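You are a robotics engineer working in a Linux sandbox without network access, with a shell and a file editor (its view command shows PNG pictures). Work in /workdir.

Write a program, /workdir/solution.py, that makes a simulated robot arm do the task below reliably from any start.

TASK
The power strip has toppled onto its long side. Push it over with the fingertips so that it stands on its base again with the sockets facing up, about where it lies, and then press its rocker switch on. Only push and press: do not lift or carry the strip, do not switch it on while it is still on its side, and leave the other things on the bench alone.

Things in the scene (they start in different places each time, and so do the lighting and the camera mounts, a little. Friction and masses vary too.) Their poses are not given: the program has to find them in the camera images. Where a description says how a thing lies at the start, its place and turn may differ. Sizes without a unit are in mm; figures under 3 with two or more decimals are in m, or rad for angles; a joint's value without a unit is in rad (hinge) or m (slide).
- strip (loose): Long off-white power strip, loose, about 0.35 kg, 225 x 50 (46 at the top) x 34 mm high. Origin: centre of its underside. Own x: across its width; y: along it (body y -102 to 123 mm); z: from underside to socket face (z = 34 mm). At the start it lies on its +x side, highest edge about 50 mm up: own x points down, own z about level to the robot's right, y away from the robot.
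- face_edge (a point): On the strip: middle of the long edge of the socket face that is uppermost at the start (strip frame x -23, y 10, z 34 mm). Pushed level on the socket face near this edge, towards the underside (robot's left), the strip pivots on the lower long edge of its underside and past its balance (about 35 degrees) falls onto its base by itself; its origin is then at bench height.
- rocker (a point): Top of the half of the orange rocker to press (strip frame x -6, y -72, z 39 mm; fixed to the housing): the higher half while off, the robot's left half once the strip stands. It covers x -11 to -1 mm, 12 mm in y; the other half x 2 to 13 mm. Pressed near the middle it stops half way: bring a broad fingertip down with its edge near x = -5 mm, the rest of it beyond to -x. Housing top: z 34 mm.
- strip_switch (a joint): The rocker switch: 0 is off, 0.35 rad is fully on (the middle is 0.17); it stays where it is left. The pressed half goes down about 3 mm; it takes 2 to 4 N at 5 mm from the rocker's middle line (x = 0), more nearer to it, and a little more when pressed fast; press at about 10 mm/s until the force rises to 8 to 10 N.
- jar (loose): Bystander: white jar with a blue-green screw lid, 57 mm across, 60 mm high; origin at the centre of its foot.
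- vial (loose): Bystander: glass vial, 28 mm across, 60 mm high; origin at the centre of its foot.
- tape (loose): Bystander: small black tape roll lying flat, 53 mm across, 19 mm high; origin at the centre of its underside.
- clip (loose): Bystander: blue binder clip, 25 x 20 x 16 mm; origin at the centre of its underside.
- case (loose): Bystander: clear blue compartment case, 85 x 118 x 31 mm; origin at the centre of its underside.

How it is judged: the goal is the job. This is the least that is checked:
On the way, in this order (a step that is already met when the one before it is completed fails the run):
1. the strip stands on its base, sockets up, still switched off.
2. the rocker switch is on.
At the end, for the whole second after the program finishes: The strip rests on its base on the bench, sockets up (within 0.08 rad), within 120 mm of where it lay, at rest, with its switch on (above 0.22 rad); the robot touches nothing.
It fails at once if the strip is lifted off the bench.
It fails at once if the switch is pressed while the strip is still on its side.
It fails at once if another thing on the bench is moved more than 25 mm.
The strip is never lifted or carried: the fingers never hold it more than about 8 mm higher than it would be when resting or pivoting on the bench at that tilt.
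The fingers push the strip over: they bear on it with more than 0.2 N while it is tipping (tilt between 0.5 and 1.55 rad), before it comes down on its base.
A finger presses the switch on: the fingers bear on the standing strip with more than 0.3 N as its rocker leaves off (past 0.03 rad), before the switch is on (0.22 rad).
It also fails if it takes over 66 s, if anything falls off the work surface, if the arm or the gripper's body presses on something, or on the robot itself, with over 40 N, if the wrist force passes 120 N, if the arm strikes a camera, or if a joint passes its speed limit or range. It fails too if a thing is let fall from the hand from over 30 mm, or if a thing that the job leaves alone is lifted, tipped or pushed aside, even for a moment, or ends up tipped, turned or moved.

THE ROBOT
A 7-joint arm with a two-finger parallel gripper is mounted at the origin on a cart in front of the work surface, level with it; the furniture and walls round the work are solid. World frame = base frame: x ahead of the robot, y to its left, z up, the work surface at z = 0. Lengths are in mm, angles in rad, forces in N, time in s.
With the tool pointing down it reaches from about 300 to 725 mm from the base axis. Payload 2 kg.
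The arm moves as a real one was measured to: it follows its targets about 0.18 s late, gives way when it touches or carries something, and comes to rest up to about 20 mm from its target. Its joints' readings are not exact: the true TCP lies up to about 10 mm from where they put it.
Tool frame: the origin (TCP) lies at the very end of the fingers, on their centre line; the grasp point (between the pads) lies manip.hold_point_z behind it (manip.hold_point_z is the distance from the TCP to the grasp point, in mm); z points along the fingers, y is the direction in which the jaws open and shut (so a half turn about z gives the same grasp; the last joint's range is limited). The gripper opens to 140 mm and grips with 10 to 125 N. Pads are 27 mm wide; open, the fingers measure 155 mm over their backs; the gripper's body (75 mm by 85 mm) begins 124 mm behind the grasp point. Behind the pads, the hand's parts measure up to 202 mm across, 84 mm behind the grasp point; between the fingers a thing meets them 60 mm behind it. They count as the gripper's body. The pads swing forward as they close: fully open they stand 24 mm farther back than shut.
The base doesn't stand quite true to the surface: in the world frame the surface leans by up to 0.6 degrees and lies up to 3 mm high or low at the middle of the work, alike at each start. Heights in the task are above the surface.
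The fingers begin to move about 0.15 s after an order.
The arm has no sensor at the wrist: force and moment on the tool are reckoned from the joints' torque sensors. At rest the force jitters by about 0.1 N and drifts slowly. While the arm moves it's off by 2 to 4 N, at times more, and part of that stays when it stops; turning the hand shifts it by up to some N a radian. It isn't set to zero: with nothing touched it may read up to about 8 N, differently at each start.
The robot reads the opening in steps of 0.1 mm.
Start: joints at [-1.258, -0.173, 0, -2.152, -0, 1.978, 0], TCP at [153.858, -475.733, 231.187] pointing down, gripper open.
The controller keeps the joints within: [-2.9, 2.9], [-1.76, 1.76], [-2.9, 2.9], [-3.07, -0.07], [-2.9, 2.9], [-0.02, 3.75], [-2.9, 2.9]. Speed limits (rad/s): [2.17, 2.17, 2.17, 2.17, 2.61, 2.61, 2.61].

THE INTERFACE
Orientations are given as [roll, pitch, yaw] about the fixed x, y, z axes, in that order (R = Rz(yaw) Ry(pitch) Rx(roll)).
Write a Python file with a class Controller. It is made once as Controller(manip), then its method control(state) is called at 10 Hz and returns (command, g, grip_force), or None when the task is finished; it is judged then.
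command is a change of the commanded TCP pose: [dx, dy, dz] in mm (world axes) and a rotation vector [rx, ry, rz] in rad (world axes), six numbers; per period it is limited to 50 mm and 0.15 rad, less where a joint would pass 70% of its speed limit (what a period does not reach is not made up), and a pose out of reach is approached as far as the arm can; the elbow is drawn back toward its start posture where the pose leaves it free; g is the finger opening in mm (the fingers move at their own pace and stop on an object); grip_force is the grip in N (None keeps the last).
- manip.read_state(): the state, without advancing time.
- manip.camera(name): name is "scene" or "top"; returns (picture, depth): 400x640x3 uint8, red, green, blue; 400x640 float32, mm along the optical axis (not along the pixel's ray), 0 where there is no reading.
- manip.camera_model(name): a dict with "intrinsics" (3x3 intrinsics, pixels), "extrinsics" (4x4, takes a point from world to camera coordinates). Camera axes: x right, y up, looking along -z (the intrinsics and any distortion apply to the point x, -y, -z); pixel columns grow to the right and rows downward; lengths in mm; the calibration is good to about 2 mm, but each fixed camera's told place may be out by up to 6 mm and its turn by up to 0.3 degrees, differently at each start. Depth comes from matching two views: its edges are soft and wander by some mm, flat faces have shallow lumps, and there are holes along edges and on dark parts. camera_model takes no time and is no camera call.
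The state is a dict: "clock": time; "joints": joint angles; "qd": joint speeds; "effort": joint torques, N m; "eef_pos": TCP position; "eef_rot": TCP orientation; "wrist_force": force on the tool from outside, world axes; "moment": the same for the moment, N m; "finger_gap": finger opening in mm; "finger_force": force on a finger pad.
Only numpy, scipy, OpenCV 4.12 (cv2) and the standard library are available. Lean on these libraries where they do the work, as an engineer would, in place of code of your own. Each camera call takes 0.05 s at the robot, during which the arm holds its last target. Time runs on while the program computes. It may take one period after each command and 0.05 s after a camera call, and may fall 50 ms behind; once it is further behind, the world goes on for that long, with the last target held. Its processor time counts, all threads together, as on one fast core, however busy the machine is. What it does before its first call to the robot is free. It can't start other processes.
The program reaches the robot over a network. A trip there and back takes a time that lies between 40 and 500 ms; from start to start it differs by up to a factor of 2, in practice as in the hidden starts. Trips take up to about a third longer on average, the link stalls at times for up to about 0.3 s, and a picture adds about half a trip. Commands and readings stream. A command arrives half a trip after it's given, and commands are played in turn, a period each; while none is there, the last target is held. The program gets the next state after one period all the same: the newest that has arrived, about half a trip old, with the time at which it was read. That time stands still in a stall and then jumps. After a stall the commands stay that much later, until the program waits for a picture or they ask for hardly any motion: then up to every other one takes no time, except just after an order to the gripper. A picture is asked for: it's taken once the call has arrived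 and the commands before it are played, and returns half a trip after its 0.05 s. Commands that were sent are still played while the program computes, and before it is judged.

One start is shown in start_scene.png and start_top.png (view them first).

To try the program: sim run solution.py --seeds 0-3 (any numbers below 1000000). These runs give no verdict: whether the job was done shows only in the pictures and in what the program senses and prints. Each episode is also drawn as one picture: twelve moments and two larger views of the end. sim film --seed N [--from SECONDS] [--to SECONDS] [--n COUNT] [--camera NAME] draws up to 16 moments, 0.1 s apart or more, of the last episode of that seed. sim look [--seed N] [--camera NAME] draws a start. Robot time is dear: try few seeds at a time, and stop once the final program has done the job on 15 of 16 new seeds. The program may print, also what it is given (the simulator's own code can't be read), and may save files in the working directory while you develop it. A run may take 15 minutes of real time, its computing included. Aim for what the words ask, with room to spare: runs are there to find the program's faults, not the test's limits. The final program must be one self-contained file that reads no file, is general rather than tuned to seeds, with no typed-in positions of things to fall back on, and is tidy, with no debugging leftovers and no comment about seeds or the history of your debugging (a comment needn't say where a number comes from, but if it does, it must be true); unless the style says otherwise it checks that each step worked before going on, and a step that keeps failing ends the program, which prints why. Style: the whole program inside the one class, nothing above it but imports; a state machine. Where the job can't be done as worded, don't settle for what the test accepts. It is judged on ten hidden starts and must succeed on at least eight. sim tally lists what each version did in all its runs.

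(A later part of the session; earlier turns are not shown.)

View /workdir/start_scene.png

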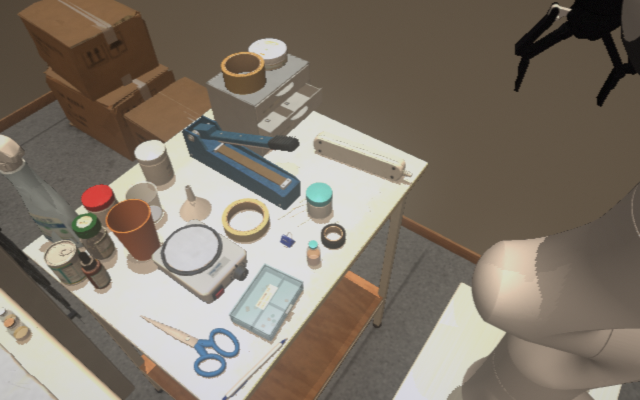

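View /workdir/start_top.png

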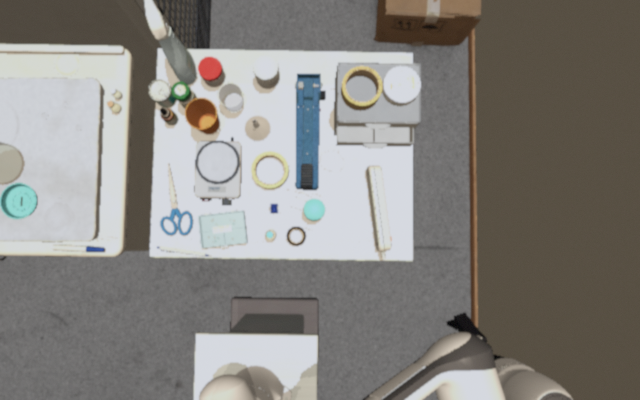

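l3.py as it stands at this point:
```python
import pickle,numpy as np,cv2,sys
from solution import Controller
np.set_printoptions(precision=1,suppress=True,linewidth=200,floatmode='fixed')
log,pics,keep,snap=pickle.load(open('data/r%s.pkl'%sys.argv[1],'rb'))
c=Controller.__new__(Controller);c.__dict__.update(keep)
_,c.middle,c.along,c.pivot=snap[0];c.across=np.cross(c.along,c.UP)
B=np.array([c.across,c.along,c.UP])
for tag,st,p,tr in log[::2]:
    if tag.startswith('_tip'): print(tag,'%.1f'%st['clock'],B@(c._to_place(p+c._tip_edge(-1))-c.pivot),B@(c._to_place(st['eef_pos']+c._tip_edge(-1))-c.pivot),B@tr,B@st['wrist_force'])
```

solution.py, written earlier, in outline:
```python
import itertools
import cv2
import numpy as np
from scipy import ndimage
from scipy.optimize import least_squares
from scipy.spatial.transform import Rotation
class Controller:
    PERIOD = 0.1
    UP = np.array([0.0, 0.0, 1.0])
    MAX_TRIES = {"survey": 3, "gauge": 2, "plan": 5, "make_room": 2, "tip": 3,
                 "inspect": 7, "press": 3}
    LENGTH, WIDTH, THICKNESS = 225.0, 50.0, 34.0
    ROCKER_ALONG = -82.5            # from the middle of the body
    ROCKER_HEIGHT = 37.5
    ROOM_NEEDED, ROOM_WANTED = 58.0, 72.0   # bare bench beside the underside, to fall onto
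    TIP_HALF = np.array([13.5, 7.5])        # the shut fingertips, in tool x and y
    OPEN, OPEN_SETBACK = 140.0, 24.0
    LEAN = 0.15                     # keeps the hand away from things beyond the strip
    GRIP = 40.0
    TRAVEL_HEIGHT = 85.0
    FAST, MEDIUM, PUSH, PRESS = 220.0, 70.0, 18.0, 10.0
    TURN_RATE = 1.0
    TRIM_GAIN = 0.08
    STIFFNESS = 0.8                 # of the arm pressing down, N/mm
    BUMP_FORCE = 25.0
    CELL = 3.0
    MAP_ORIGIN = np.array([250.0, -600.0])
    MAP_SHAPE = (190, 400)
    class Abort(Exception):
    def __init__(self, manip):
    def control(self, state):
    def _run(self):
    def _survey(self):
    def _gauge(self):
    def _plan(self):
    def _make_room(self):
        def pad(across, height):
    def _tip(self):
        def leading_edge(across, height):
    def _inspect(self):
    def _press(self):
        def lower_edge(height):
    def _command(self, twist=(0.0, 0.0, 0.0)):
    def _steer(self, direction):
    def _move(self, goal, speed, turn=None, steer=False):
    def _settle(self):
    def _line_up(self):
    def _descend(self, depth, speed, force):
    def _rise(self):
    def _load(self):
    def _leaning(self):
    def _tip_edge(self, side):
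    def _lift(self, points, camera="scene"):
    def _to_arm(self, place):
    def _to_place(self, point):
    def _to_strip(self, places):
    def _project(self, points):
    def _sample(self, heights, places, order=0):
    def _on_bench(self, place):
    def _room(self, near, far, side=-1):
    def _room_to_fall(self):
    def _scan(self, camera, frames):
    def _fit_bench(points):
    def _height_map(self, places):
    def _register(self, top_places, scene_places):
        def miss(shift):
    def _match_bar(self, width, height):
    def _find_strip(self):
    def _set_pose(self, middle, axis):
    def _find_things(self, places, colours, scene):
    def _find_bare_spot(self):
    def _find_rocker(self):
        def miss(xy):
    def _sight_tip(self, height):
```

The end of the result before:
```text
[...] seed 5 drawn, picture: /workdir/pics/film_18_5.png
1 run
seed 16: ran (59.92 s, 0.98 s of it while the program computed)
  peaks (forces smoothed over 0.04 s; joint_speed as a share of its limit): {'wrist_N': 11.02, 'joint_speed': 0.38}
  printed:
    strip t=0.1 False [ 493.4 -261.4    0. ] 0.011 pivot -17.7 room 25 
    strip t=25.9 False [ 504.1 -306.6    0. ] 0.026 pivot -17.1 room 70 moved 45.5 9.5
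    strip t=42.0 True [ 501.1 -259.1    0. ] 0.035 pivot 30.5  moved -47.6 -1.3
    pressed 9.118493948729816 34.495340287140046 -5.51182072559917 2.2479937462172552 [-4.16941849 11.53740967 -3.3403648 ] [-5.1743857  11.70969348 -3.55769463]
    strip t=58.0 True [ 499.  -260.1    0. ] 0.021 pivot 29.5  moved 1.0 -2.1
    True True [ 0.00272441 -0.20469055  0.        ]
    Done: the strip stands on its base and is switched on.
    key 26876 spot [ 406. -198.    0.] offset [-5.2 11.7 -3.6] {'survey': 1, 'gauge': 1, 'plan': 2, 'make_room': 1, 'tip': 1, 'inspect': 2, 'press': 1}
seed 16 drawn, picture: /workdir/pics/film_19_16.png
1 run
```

```bash
cd /workdir; cat > l3.py <<'E'
import pickle,numpy as np,cv2,sys,itertools
from solution import Controller
np.set_printoptions(precision=1,suppress=True,linewidth=200,floatmode='fixed')
def load(k):
    log,pics,keep,snap=pickle.load(open('data/r%s.pkl'%k,'rb'))
    c=Controller.__new__(Controller);c.__dict__.update(keep);return c,log,pics,snap
if __name__=='__main__':
  c,log,pics,snap=load(sys.argv[1])
  print([(t,round(next(g)[1]['clock'],1)) for t,g in itertools.groupby(log,lambda l:l[0])])
  B=np.array([c.across,c.along,c.UP]);which=sys.argv[2]
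  for tag,st,p,tr in log[::int(sys.argv[3])]:
    if which=='_press': o=c._tip_edge(1);r=c.rocker*[1,1,0]
    if which=='_make_room': o=-70*c.across+24*c.UP;r=snap[0][3]
    if which=='_tip': o=c._tip_edge(-1);r=[s for s in snap if not s[0]][-1][3]
    q=B@(c._to_place(st['eef_pos']+o)-r)
    if tag.startswith(which) and np.linalg.norm(q)<125: print(tag,'%.1f'%st['clock'],B@(c._to_place(p+o)-r),q,B@tr,B@st['wrist_force'],st['finger_gap'])
E
python3 l3.py 26876 _make_room 2;python3 l3.py 26876 _press 1 | tail -n +2; python3 - <<'E'
from l3 import *
T=[]
for k in ('30508','26876'):
    c,log,pics,snap=load(k);u,v=np.rint(c._project(c.rocker+c._lift(c.rocker))).astype(int)
    T.append(np.hstack([cv2.resize(p[3][0][v-16:v+16,u-16:u+16,::-1],None,fx=16,fy=16,interpolation=0) for p in pics if p[0]=='scene'][-3:]))
cv2.imwrite('a.png',np.vstack(T))
E
sim film --seed 16 --from 14 --to 23 --n 8
```

View /workdir/a.png

View /workdir/pics/film_19_16.png

```text
[('_survey', 0.0), ('_gauge/_move', 0.1), ('_gauge/_settle', 3.6), ('_gauge/_descend', 6.1), ('_gauge/_descend/_settle', 7.9), ('_gauge/_rise/_move', 9.1), ('_plan', 10.2), ('_make_room/_move', 10.3), ('_make_room/_line_up/_settle', 12.4), ('_make_room/_move', 13.2), ('_make_room/_settle', 14.8), ('_make_room/_move', 15.5), ('_make_room/_settle', 18.8), ('_make_room/_move', 19.6), ('_inspect/_settle', 23.3), ('_plan', 25.9), ('_tip/_move', 26.6), ('_tip/_line_up/_settle', 29.4), ('_tip/_move', 31.6), ('_tip/_settle', 36.2), ('_tip/_move', 37.0), ('_inspect/_settle', 39.4), ('_press/_move', 42.0), ('_press/_line_up/_settle', 44.9), ('_press/_descend', 47.5), ('_press/_descend/_settle', 51.9), ('_press/_rise/_move', 52.7), ('_press/_move', 53.6), ('_press/_settle', 55.4), ('', 58.0)]
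_make_room/_move 11.7 [-15.6  -6.3 108.4] [-46.0 -19.7 106.7] [-0.2  5.5  0.0] [-0.8  2.7  0.9] 0.0
_make_room/_move 11.9 [ -8.0  -0.6 102.4] [-30.2 -10.5 107.3] [-0.2  5.5  0.0] [-3.0  3.3  0.4] 0.0
_make_room/_move 12.1 [-8.0 -0.6 90.0] [-16.2  -1.7 107.4] [-0.2  5.5  0.0] [-1.7  3.9  2.0] 0.0
_make_room/_move 12.3 [-8.0 -0.6 77.6] [-13.6  -1.7  98.8] [-0.2  5.5  0.0] [-1.7  2.7  1.5] 47.369
_make_room/_line_up/_settle 12.5 [-8.0 -0.6 77.6] [-14.1  -2.1  86.8] [-0.2  5.5  0.0] [-1.6  3.6  3.0] 95.24300000000001
_make_room/_line_up/_settle 12.6 [-8.0 -0.6 77.6] [-13.8  -1.6  81.4] [-0.2  5.5  0.0] [-1.8  3.6  1.5] 118.17
_make_room/_line_up/_settle 12.9 [-8.0 -0.6 77.6] [-13.9  -1.5  75.5] [-0.2  5.5  0.0] [-1.0  4.2  1.7] 139.986
_make_room/_line_up/_settle 13.1 [-8.0 -0.6 77.6] [-13.9  -1.5  75.5] [-0.2  5.5  0.0] [-0.9  4.2  1.5] 139.986
_make_room/_move 13.3 [-8.0 -0.6 69.3] [-13.9  -1.5  75.5] [ 6.5  6.4 -0.0] [-0.9  4.4  1.6] 139.986
_make_room/_move 13.5 [-8.0 -0.6 60.9] [-13.6  -1.3  75.5] [ 7.5  6.6 -0.0] [-1.0  4.8  2.1] 139.986
_make_room/_move 13.7 [-8.0 -0.6 52.5] [-10.5  -0.8  71.7] [ 8.0  6.6 -0.0] [-1.2  3.6  2.4] 139.986
_make_room/_move 13.9 [-8.0 -0.6 44.1] [-8.9 -0.8 62.0] [ 8.2  6.6 -0.0] [-1.7  3.2  2.4] 139.986
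_make_room/_move 14.1 [-8.0 -0.6 35.8] [-8.1 -0.5 53.2] [ 8.2  6.6 -0.0] [-1.2  4.5  2.6] 139.986
_make_room/_move 14.3 [-8.0 -0.6 27.4] [-7.5 -0.1 45.1] [ 8.2  6.5 -0.0] [-1.8  3.8  1.8] 139.986
_make_room/_move 14.5 [-8.0 -0.6 19.0] [-6.9  0.3 37.1] [ 8.0  6.4 -0.0] [-2.1  2.4  1.1] 139.986
_make_room/_move 14.7 [-8.0 -0.6 10.6] [-6.5  0.6 28.9] [ 7.8  6.2 -0.0] [-2.4  2.9  2.0] 139.986
_make_room/_settle 14.9 [-8.0 -0.6 10.6] [-6.2  0.8 20.2] [ 7.8  6.2 -0.0] [-1.7  4.3  3.1] 139.986
_make_room/_settle 15.1 [-8.0 -0.6 10.6] [-6.1  0.8 12.6] [ 7.8  6.2 -0.0] [-1.4  4.0  1.7] 139.986
_make_room/_settle 15.3 [-8.0 -0.6 10.6] [-6.2  0.3  9.7] [ 7.8  6.2 -0.0] [-1.5  4.2  1.6] 139.986
_make_room/_move 15.5 [-6.2 -0.6 10.6] [-6.0  0.4  9.8] [7.8 6.1 0.1] [-1.3  4.0  1.3] 139.986
_make_room/_move 15.7 [-2.7 -0.7 10.6] [-5.9  0.3  9.8] [7.8 6.0 0.2] [-1.3  4.1  1.6] 139.986
_make_room/_move 15.9 [ 0.9 -0.7 10.6] [-4.9 -0.3  9.8] [7.8 5.9 0.4] [-1.6  4.0  1.8] 139.986
_make_room/_move 16.1 [ 4.5 -0.7 10.6] [-1.6 -1.3 10.5] [7.8 6.0 0.4] [-0.9  3.6  1.5] 139.986
_make_room/_move 16.3 [ 8.0 -0.8 10.6] [-0.4 -1.2 10.7] [7.8 6.1 0.4] [-4.2  4.3  1.8] 139.986
_make_room/_move 16.5 [11.6 -0.8 10.6] [-0.1 -0.9 10.7] [7.8 6.1 0.4] [-5.1  3.6  1.7] 139.986
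_make_room/_move 16.7 [15.2 -0.8 10.6] [ 2.2 -0.5 10.8] [7.8 6.1 0.4] [-5.0  3.7  2.4] 139.986
_make_room/_move 16.9 [18.7 -0.9 10.6] [ 5.8  0.2 11.0] [7.8 6.0 0.3] [-4.3  2.6  4.4] 139.986
_make_room/_move 17.1 [22.3 -0.9 10.6] [ 9.6  0.9 11.2] [7.8 5.7 0.3] [-5.8  3.0  2.9] 139.986
_make_room/_move 17.3 [25.8 -1.0 10.6] [13.2  1.4 11.3] [7.8 5.4 0.2] [-5.9  2.4  4.1] 139.986
_make_room/_move 17.5 [29.4 -1.0 10.6] [17.0  1.9 11.4] [7.8 5.0 0.0] [-5.7  3.6  4.9] 139.986
_make_room/_move 17.7 [33.0 -1.0 10.6] [20.7  2.3 11.5] [ 7.8  4.5 -0.1] [-6.2  3.3  4.2] 139.986
_make_room/_move 17.9 [36.5 -1.1 10.6] [24.3  2.6 11.5] [ 7.8  3.9 -0.2] [-5.9  3.9  4.0] 139.986
_make_room/_move 18.1 [40.1 -1.1 10.6] [27.8  2.6 11.6] [ 7.8  3.3 -0.4] [-6.4  3.8  4.7] 139.986
_make_room/_move 18.3 [43.7 -1.1 10.6] [31.2  2.5 11.6] [ 7.8  2.8 -0.5] [-5.3  4.2  4.4] 139.986
_make_room/_move 18.5 [47.2 -1.2 10.6] [35.0  2.3 11.6] [ 7.7  2.2 -0.7] [-6.5  3.7  4.1] 139.986
_make_room/_move 18.7 [50.8 -1.2 10.6] [38.4  2.1 11.6] [ 7.7  1.7 -0.9] [-5.8  3.7  5.3] 139.986
_make_room/_settle 18.9 [50.8 -1.2 10.6] [41.2  1.9 11.6] [ 7.7  1.7 -0.9] [-5.7  4.0  3.8] 139.986
_make_room/_settle 19.1 [50.8 -1.2 10.6] [45.0  1.5 11.6] [ 7.7  1.7 -0.9] [-6.5  3.1  4.5] 139.986
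_make_room/_settle 19.3 [50.8 -1.2 10.6] [45.7  1.4 11.6] [ 7.7  1.7 -0.9] [-6.9  3.1  4.5] 139.986
_make_room/_settle 19.5 [50.8 -1.2 10.6] [45.7  1.4 11.6] [ 7.7  1.7 -0.9] [-6.9  3.1  4.5] 139.986
_make_room/_move 19.7 [38.1 -1.1 10.6] [45.7  1.4 11.5] [ 7.7  1.7 -0.9] [-6.9  3.3  4.5] 139.986
_make_room/_move 19.9 [25.4 -1.0 10.6] [45.7  1.4 11.5] [ 7.7  1.7 -0.9] [-6.9  3.3  4.5] 139.986
_make_room/_move 20.1 [12.7 -0.8 10.6] [44.9  1.6 11.1] [ 7.7  1.7 -0.9] [-2.1  3.8  2.0] 139.986
_make_room/_move 20.3 [-0.0 -0.7 10.6] [37.9  0.9  7.7] [ 7.7  1.7 -0.9] [-0.7  3.7  2.4] 139.986
_make_room/_move 20.5 [-0.0 -0.7 30.2] [25.2  1.3  3.1] [ 7.7  1.7 -0.9] [-0.9  5.6  1.1] 139.986
_make_room/_move 20.7 [-0.0 -0.7 49.8] [21.0  2.1  2.4] [ 7.7  1.7 -0.9] [ 4.7  5.1 -2.5] 139.986
_make_room/_move 20.9 [-0.0 -0.7 69.4] [20.4  6.7 14.2] [ 7.7  1.7 -0.9] [-1.3  3.7  1.4] 139.986
_make_room/_move 21.1 [-0.0 -0.7 89.0] [17.8  9.6 37.9] [ 7.7  1.7 -0.9] [-3.6  4.1  0.7] 139.986
_make_room/_move 21.3 [ -0.0  -0.7 108.6] [16.9  8.5 59.9] [ 7.7  1.7 -0.9] [-0.9  3.8  1.7] 139.986
_make_room/_move 21.5 [ 15.0 -37.4 124.0] [15.4  6.3 79.4] [ 7.7  1.7 -0.9] [-0.7  4.2  0.8] 139.986
_make_room/_move 21.7 [ 30.1 -74.1 139.3] [14.4  2.4 96.8] [ 7.7  1.7 -0.9] [-3.6  5.0  0.9] 137.663
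_make_room/_move 21.9 [  45.1 -110.7  154.6] [ 29.8 -23.2 115.3] [ 7.7  1.7 -0.9] [-2.0  4.5  1.1] 86.456
_press/_move 44.5 [-6.0 -0.3 81.8] [ 14.3 -29.2 110.5] [ 2.0 -0.5  1.8] [0.2 1.1 1.1] 0.0
_press/_move 44.6 [-6.0 -0.3 75.2] [  3.1 -17.0 102.7] [ 2.0 -0.5  1.8] [-1.5  0.1  1.7] 0.0
_press/_move 44.6 [-6.0 -0.3 68.6] [  3.1 -17.0 102.7] [ 2.0 -0.5  1.8] [-1.5  0.1  1.7] 0.0
_press/_move 44.6 [-6.0 -0.3 62.0] [  3.1 -17.0 102.7] [ 2.0 -0.5  1.8] [-1.5  0.1  1.7] 0.0
_press/_line_up/_settle 44.9 [-6.0 -0.3 62.0] [-6.2 -6.2 83.8] [ 2.0 -0.5  1.8] [-0.3  0.7  0.3] 0.0
_press/_line_up/_settle 45.0 [-6.0 -0.3 62.0] [-5.3 -6.9 82.6] [ 2.0 -0.5  1.8] [-0.0  0.5  1.5] 0.0
_press/_line_up/_settle 45.1 [-6.0 -0.3 62.0] [-4.0 -6.5 81.5] [ 2.0 -0.5  1.8] [-0.6 -0.3  1.6] 0.0
_press/_line_up/_settle 45.2 [-6.0 -0.3 62.0] [-2.9 -5.8 78.2] [ 2.0 -0.5  1.8] [-0.4  1.4  1.5] 0.0
_press/_line_up/_settle 45.3 [-6.0 -0.3 62.0] [-2.6 -5.5 72.5] [ 2.0 -0.5  1.8] [-0.3  1.9  1.4] 0.0
_press/_line_up/_settle 45.4 [-6.0 -0.3 62.0] [-3.2 -5.9 66.9] [ 2.0 -0.5  1.8] [0.3 1.6 2.0] 0.0
_press/_line_up/_settle 45.5 [-6.0 -0.3 62.0] [-3.5 -6.0 64.5] [ 2.0 -0.5  1.8] [0.8 0.6 2.7] 0.0
_press/_line_up/_settle 45.6 [-6.0 -0.3 62.0] [-3.4 -6.2 64.0] [ 2.0 -0.5  1.8] [0.5 1.2 3.1] 0.0
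_press/_line_up/_settle 45.7 [-6.0 -0.3 62.0] [-3.3 -6.1 63.9] [ 2.0 -0.5  1.8] [0.0 1.2 2.8] 0.0
_press/_line_up/_settle 45.8 [-6.0 -0.3 62.0] [-3.3 -6.2 63.9] [ 2.0 -0.5  1.8] [-0.0  1.0  2.8] 0.0
_press/_line_up/_settle 45.9 [-6.0 -0.3 62.0] [-3.2 -6.3 63.8] [ 2.0 -0.5  1.8] [0.0 0.8 2.5] 0.0
_press/_line_up/_settle 46.0 [-6.0 -0.3 62.0] [-3.1 -6.4 63.8] [ 2.0 -0.5  1.8] [0.4 0.6 2.4] 0.0
_press/_line_up/_settle 46.1 [-6.0 -0.3 62.0] [-3.0 -6.4 63.7] [ 2.0 -0.5  1.8] [0.1 0.6 2.5] 0.0
_press/_line_up/_settle 46.2 [-6.0 -0.3 62.0] [-2.9 -6.5 63.7] [ 2.0 -0.5  1.8] [0.2 0.3 2.6] 0.0
_press/_line_up/_settle 46.3 [-6.0 -0.3 62.0] [-2.8 -6.6 63.6] [ 2.0 -0.5  1.8] [0.1 0.2 2.4] 0.0
_press/_line_up/_settle 46.4 [-6.0 -0.3 62.0] [-2.8 -6.7 63.6] [ 2.0 -0.5  1.8] [0.0 0.4 2.2] 0.0
_press/_line_up/_settle 46.5 [-6.0 -0.3 62.0] [-2.7 -6.8 63.5] [ 2.0 -0.5  1.8] [0.0 0.3 2.3] 0.0
_press/_line_up/_settle 46.6 [-6.0 -0.3 62.0] [-2.7 -6.8 63.5] [ 2.0 -0.5  1.8] [-0.2  0.3  2.3] 0.0
_press/_line_up/_settle 46.7 [-6.0 -0.3 62.0] [-2.7 -6.8 63.5] [ 2.0 -0.5  1.8] [-0.3  0.5  2.3] 0.0
_press/_line_up/_settle 46.8 [-6.0 -0.3 62.0] [-2.7 -6.8 63.4] [ 2.0 -0.5  1.8] [-0.3  0.4  2.4] 0.0
_press/_line_up/_settle 46.9 [-6.0 -0.3 62.0] [-2.7 -6.8 63.4] [ 2.0 -0.5  1.8] [-0.4  0.4  2.5] 0.0
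_press/_line_up/_settle 47.0 [-6.0 -0.3 62.0] [-2.7 -6.8 63.4] [ 2.0 -0.5  1.8] [-0.6  0.5  2.7] 0.0
_press/_line_up/_settle 47.1 [-6.0 -0.3 62.0] [-2.7 -6.8 63.4] [ 2.0 -0.5  1.8] [-0.6  0.6  2.8] 0.0
_press/_line_up/_settle 47.2 [-6.0 -0.3 62.0] [-2.7 -6.8 63.3] [ 2.0 -0.5  1.8] [-0.4  0.6  2.7] 0.0
_press/_line_up/_settle 47.3 [-6.0 -0.3 62.0] [-2.7 -6.8 63.3] [ 2.0 -0.5  1.8] [-0.5  0.7  2.8] 0.0
_press/_line_up/_settle 47.4 [-6.0 -0.3 62.0] [-2.7 -6.8 63.3] [ 2.0 -0.5  1.8] [-0.4  0.7  2.8] 0.0
_press/_descend 47.5 [-6.0 -0.3 61.0] [-2.7 -6.8 63.3] [-1.6  6.6  1.8] [-0.4  0.6  2.9] 0.0
_press/_descend 47.6 [-6.0 -0.3 60.0] [-2.7 -6.8 63.3] [-1.8  7.1  1.8] [-0.5  0.7  2.8] 0.0
_press/_descend 47.7 [-6.0 -0.3 59.0] [-2.7 -6.8 63.3] [-2.1  7.7  1.8] [-0.5  0.8  2.6] 0.0
_press/_descend 47.8 [-6.0 -0.3 58.0] [-2.7 -6.8 63.2] [-2.4  8.2  1.8] [-0.4  0.8  2.8] 0.0
_press/_descend 47.9 [-6.0 -0.3 57.0] [-2.8 -6.7 63.2] [-2.6  8.7  1.8] [0.1 0.5 2.8] 0.0
_press/_descend 48.0 [-6.0 -0.3 56.0] [-4.3 -4.8 63.3] [-2.8  9.1  1.8] [-0.7  0.4  2.4] 0.0
_press/_descend 48.1 [-6.0 -0.3 55.0] [-6.7 -2.5 63.3] [-2.7  9.2  1.8] [-0.5  0.2  2.0] 0.0
_press/_descend 48.2 [-6.0 -0.3 54.0] [-8.3 -0.9 62.9] [-2.5  9.3  1.8] [-0.2  0.6  1.8] 0.0
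_press/_descend 48.3 [-6.0 -0.3 53.0] [-8.8 -0.2 62.0] [-2.3  9.3  1.8] [-0.1  0.6  1.8] 0.0
_press/_descend 48.4 [-6.0 -0.3 52.0] [-8.7 -0.0 60.9] [-2.1  9.3  1.8] [-0.4  0.9  2.9] 0.0
_press/_descend 48.5 [-6.0 -0.3 51.0] [-8.6  0.1 59.6] [-1.9  9.2  1.8] [0.6 1.1 2.7] 0.0
_press/_descend 48.6 [-6.0 -0.3 50.0] [-8.6  0.3 58.7] [-1.7  9.2  1.8] [0.7 0.8 3.0] 0.0
_press/_descend 48.7 [-6.0 -0.3 49.0] [-8.5  0.4 57.5] [-1.5  9.1  1.8] [0.5 0.1 2.4] 0.0
_press/_descend 48.8 [-6.0 -0.3 48.0] [-8.4  0.5 56.5] [-1.3  9.1  1.8] [ 0.3 -0.5  3.0] 0.0
_press/_descend 48.9 [-6.0 -0.3 47.0] [-8.1  0.6 55.5] [-1.1  9.0  1.8] [-0.0  0.5  2.7] 0.0
_press/_descend 49.0 [-6.0 -0.3 46.0] [-7.9  0.6 54.6] [-0.9  8.9  1.8] [-0.1  0.1  2.9] 0.0
_press/_descend 49.1 [-6.0 -0.3 45.0] [-7.6  0.6 53.7] [-0.8  8.9  1.8] [-0.4  0.2  2.8] 0.0
_press/_descend 49.2 [-6.0 -0.3 44.0] [-7.4  0.7 52.7] [-0.7  8.8  1.8] [-0.3 -0.1  2.9] 0.0
_press/_descend 49.3 [-6.0 -0.3 43.0] [-7.2  0.7 51.7] [-0.6  8.7  1.8] [-0.0  0.5  2.4] 0.0
_press/_descend 49.4 [-6.0 -0.3 42.0] [-7.0  0.7 50.8] [-0.5  8.6  1.8] [0.1 0.2 2.3] 0.0
_press/_descend 49.5 [-6.0 -0.3 41.0] [-6.8  0.8 49.8] [-0.5  8.5  1.8] [-0.6 -0.2  1.9] 0.0
_press/_descend 49.6 [-6.0 -0.3 40.0] [-6.6  0.8 48.8] [-0.4  8.4  1.8] [-0.1 -0.4  1.8] 0.0
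_press/_descend 49.7 [-6.0 -0.3 39.0] [-6.4  0.9 47.8] [-0.4  8.4  1.8] [-0.4 -0.2  1.5] 0.0
_press/_descend 49.8 [-6.0 -0.3 38.0] [-6.3  0.9 46.9] [-0.4  8.3  1.8] [-0.7 -0.5  1.3] 0.0
_press/_descend 49.9 [-6.0 -0.3 37.0] [-6.1  1.0 46.0] [-0.4  8.2  1.8] [-0.2 -0.9  1.4] 0.0
_press/_descend 50.0 [-6.0 -0.3 36.0] [-6.0  1.1 45.0] [-0.4  8.0  1.8] [-0.5 -0.9  1.2] 0.0
_press/_descend 50.1 [-6.0 -0.3 35.0] [-5.9  1.1 44.1] [-0.4  7.9  1.8] [ 0.1 -1.0  0.7] 0.0
_press/_descend 50.2 [-6.0 -0.3 34.0] [-5.8  1.2 43.1] [-0.4  7.8  1.8] [ 0.3 -1.3  1.1] 0.0
_press/_descend 50.3 [-6.0 -0.3 33.0] [-5.7  1.3 42.2] [-0.4  7.7  1.8] [ 0.1 -1.5  1.2] 0.0
_press/_descend 50.4 [-6.0 -0.3 32.0] [-5.6  1.4 41.2] [-0.4  7.6  1.8] [ 0.4 -0.9  1.3] 0.0
_press/_descend 50.5 [-6.0 -0.3 31.0] [-5.5  1.5 40.3] [-0.5  7.4  1.8] [ 0.3 -0.5  1.2] 0.0
_press/_descend 50.6 [-6.0 -0.3 30.0] [-5.4  1.5 39.3] [-0.5  7.3  1.8] [ 0.4 -0.3  0.8] 0.0
_press/_descend 50.7 [-6.0 -0.3 29.0] [-5.3  1.6 38.3] [-0.6  7.1  1.8] [-0.1 -0.1  1.0] 0.0
_press/_descend 50.8 [-6.0 -0.3 28.0] [-5.3  1.7 37.5] [-0.6  7.0  1.8] [-0.7 -0.3  1.0] 0.0
_press/_descend 50.9 [-6.0 -0.3 27.0] [-5.3  1.8 36.5] [-0.7  6.8  1.8] [-0.5 -0.2  1.2] 0.0
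_press/_descend 51.0 [-6.0 -0.3 26.0] [-5.4  1.8 35.6] [-0.7  6.6  1.8] [-0.2 -0.3  1.6] 0.0
_press/_descend 51.1 [-6.0 -0.3 25.0] [-5.5  1.9 34.8] [-0.8  6.5  1.8] [-0.5  0.1  3.8] -0.0
_press/_descend 51.2 [-6.0 -0.3 24.0] [-5.5  1.9 34.8] [-0.8  6.3  1.8] [-0.8 -0.5  4.2] -0.0
_press/_descend 51.3 [-6.0 -0.3 23.0] [-5.5  2.0 34.8] [-0.8  6.1  1.8] [-0.8 -0.7  4.3] -0.0
_press/_descend 51.4 [-6.0 -0.3 22.0] [-5.5  1.9 34.8] [-0.9  5.9  1.8] [-0.6 -0.4  4.7] -0.0
_press/_descend 51.5 [-6.0 -0.3 21.0] [-5.5  1.9 34.8] [-0.9  5.8  1.8] [-0.7 -0.6  5.5] -0.0
_press/_descend 51.6 [-6.0 -0.3 20.0] [-5.5  2.0 34.7] [-1.0  5.6  1.8] [-0.7 -0.6  6.3] -0.0
_press/_descend 51.7 [-6.0 -0.3 19.0] [-5.5  2.0 34.7] [-1.0  5.4  1.8] [-1.0 -0.6  7.0] -0.0
_press/_descend 51.8 [-6.0 -0.3 18.0] [-5.5  2.0 34.6] [-1.0  5.2  1.8] [-1.0 -0.8  7.8] -0.0
_press/_descend/_settle 51.9 [-6.0 -0.3 18.0] [-5.5  2.0 34.6] [-1.0  5.2  1.8] [-1.2 -1.0  8.5] -0.0
_press/_descend/_settle 52.0 [-6.0 -0.3 18.0] [-5.5  2.0 34.6] [-1.0  5.2  1.8] [-1.3 -1.2  9.7] -0.0
_press/_descend/_settle 52.1 [-6.0 -0.3 18.0] [-5.5  2.0 34.6] [-1.0  5.2  1.8] [-1.4 -1.3 10.4] -0.0
_press/_descend/_settle 52.1 [-6.0 -0.3 18.0] [-5.5  2.0 34.5] [-1.0  5.2  1.8] [-1.4 -1.4 10.5] -0.0
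_press/_descend/_settle 52.3 [-6.0 -0.3 18.0] [-5.5  2.0 34.5] [-1.0  5.2  1.8] [-1.5 -1.6 11.8] 0.0
_press/_descend/_settle 52.4 [-6.0 -0.3 18.0] [-5.5  2.0 34.5] [-1.0  5.2  1.8] [-1.6 -1.4 11.9] 0.0
_press/_descend/_settle 52.5 [-6.0 -0.3 18.0] [-5.5  2.0 34.5] [-1.0  5.2  1.8] [-1.7 -1.6 11.9] 0.0
_press/_descend/_settle 52.6 [-6.0 -0.3 18.0] [-5.5  2.0 34.5] [-1.0  5.2  1.8] [-1.7 -1.5 12.0] 0.0
_press/_rise/_move 52.7 [-6.0 -0.3 27.3] [-5.5  2.0 34.5] [-1.0  5.2  1.8] [-1.6 -1.6 12.0] 0.0
_press/_rise/_move 53.0 [-6.0 -0.3 36.6] [-5.5  2.0 34.5] [-1.0  5.2  1.8] [-1.6 -1.6 12.1] 0.0
_press/_rise/_move 53.1 [-6.0 -0.3 45.9] [-5.5  2.0 34.6] [-1.0  5.2  1.8] [-1.6 -1.6 10.5] -0.0
_press/_rise/_move 53.2 [-6.0 -0.3 55.2] [-5.4  2.1 34.8] [-1.0  5.2  1.8] [-1.9 -1.3  5.2] -0.0
_press/_rise/_move 53.3 [-6.0 -0.3 64.5] [-5.4  2.3 35.1] [-1.0  5.2  1.8] [-1.9 -0.5  1.1] 0.0
_press/_rise/_move 53.4 [-6.0 -0.3 73.8] [-5.0  3.3 36.8] [-1.0  5.2  1.8] [-1.3  0.6  1.2] 0.0
_press/_rise/_move 53.5 [-6.0 -0.3 83.0] [-4.0  5.2 41.6] [-1.0  5.2  1.8] [-0.6  0.9  1.3] 0.0
_press/_move 53.6 [  6.1 -15.7  91.1] [-2.6  6.5 50.8] [-1.0  5.2  1.8] [-0.7 -0.6 -0.4] 0.0
_press/_move 53.7 [ 18.2 -31.1  99.2] [-2.1  6.9 61.5] [-1.0  5.2  1.8] [ 0.5 -0.3  0.1] 0.0
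_press/_move 53.8 [ 30.4 -46.5 107.3] [-1.0  5.8 72.3] [-1.0  5.2  1.8] [-0.7  0.7 -0.1] 0.0
_press/_move 53.9 [ 42.5 -61.9 115.4] [ 3.8 -0.0 81.3] [-1.0  5.2  1.8] [-1.5  1.8  0.1] 0.0
_press/_move 54.0 [ 54.6 -77.4 123.5] [ 14.3 -11.4  90.4] [-1.0  5.2  1.8] [-0.6  2.6  1.9] 0.0
_press/_move 54.1 [ 66.7 -92.8 131.6] [ 28.5 -26.7  99.1] [-1.0  5.2  1.8] [-0.2  1.1  2.0] 0.0
_press/_move 54.2 [  78.8 -108.2  139.7] [ 43.2 -43.5 107.4] [-1.0  5.2  1.8] [-0.1  0.1  0.0] 0.0
picture: /workdir/pics/part_1_16.png
```

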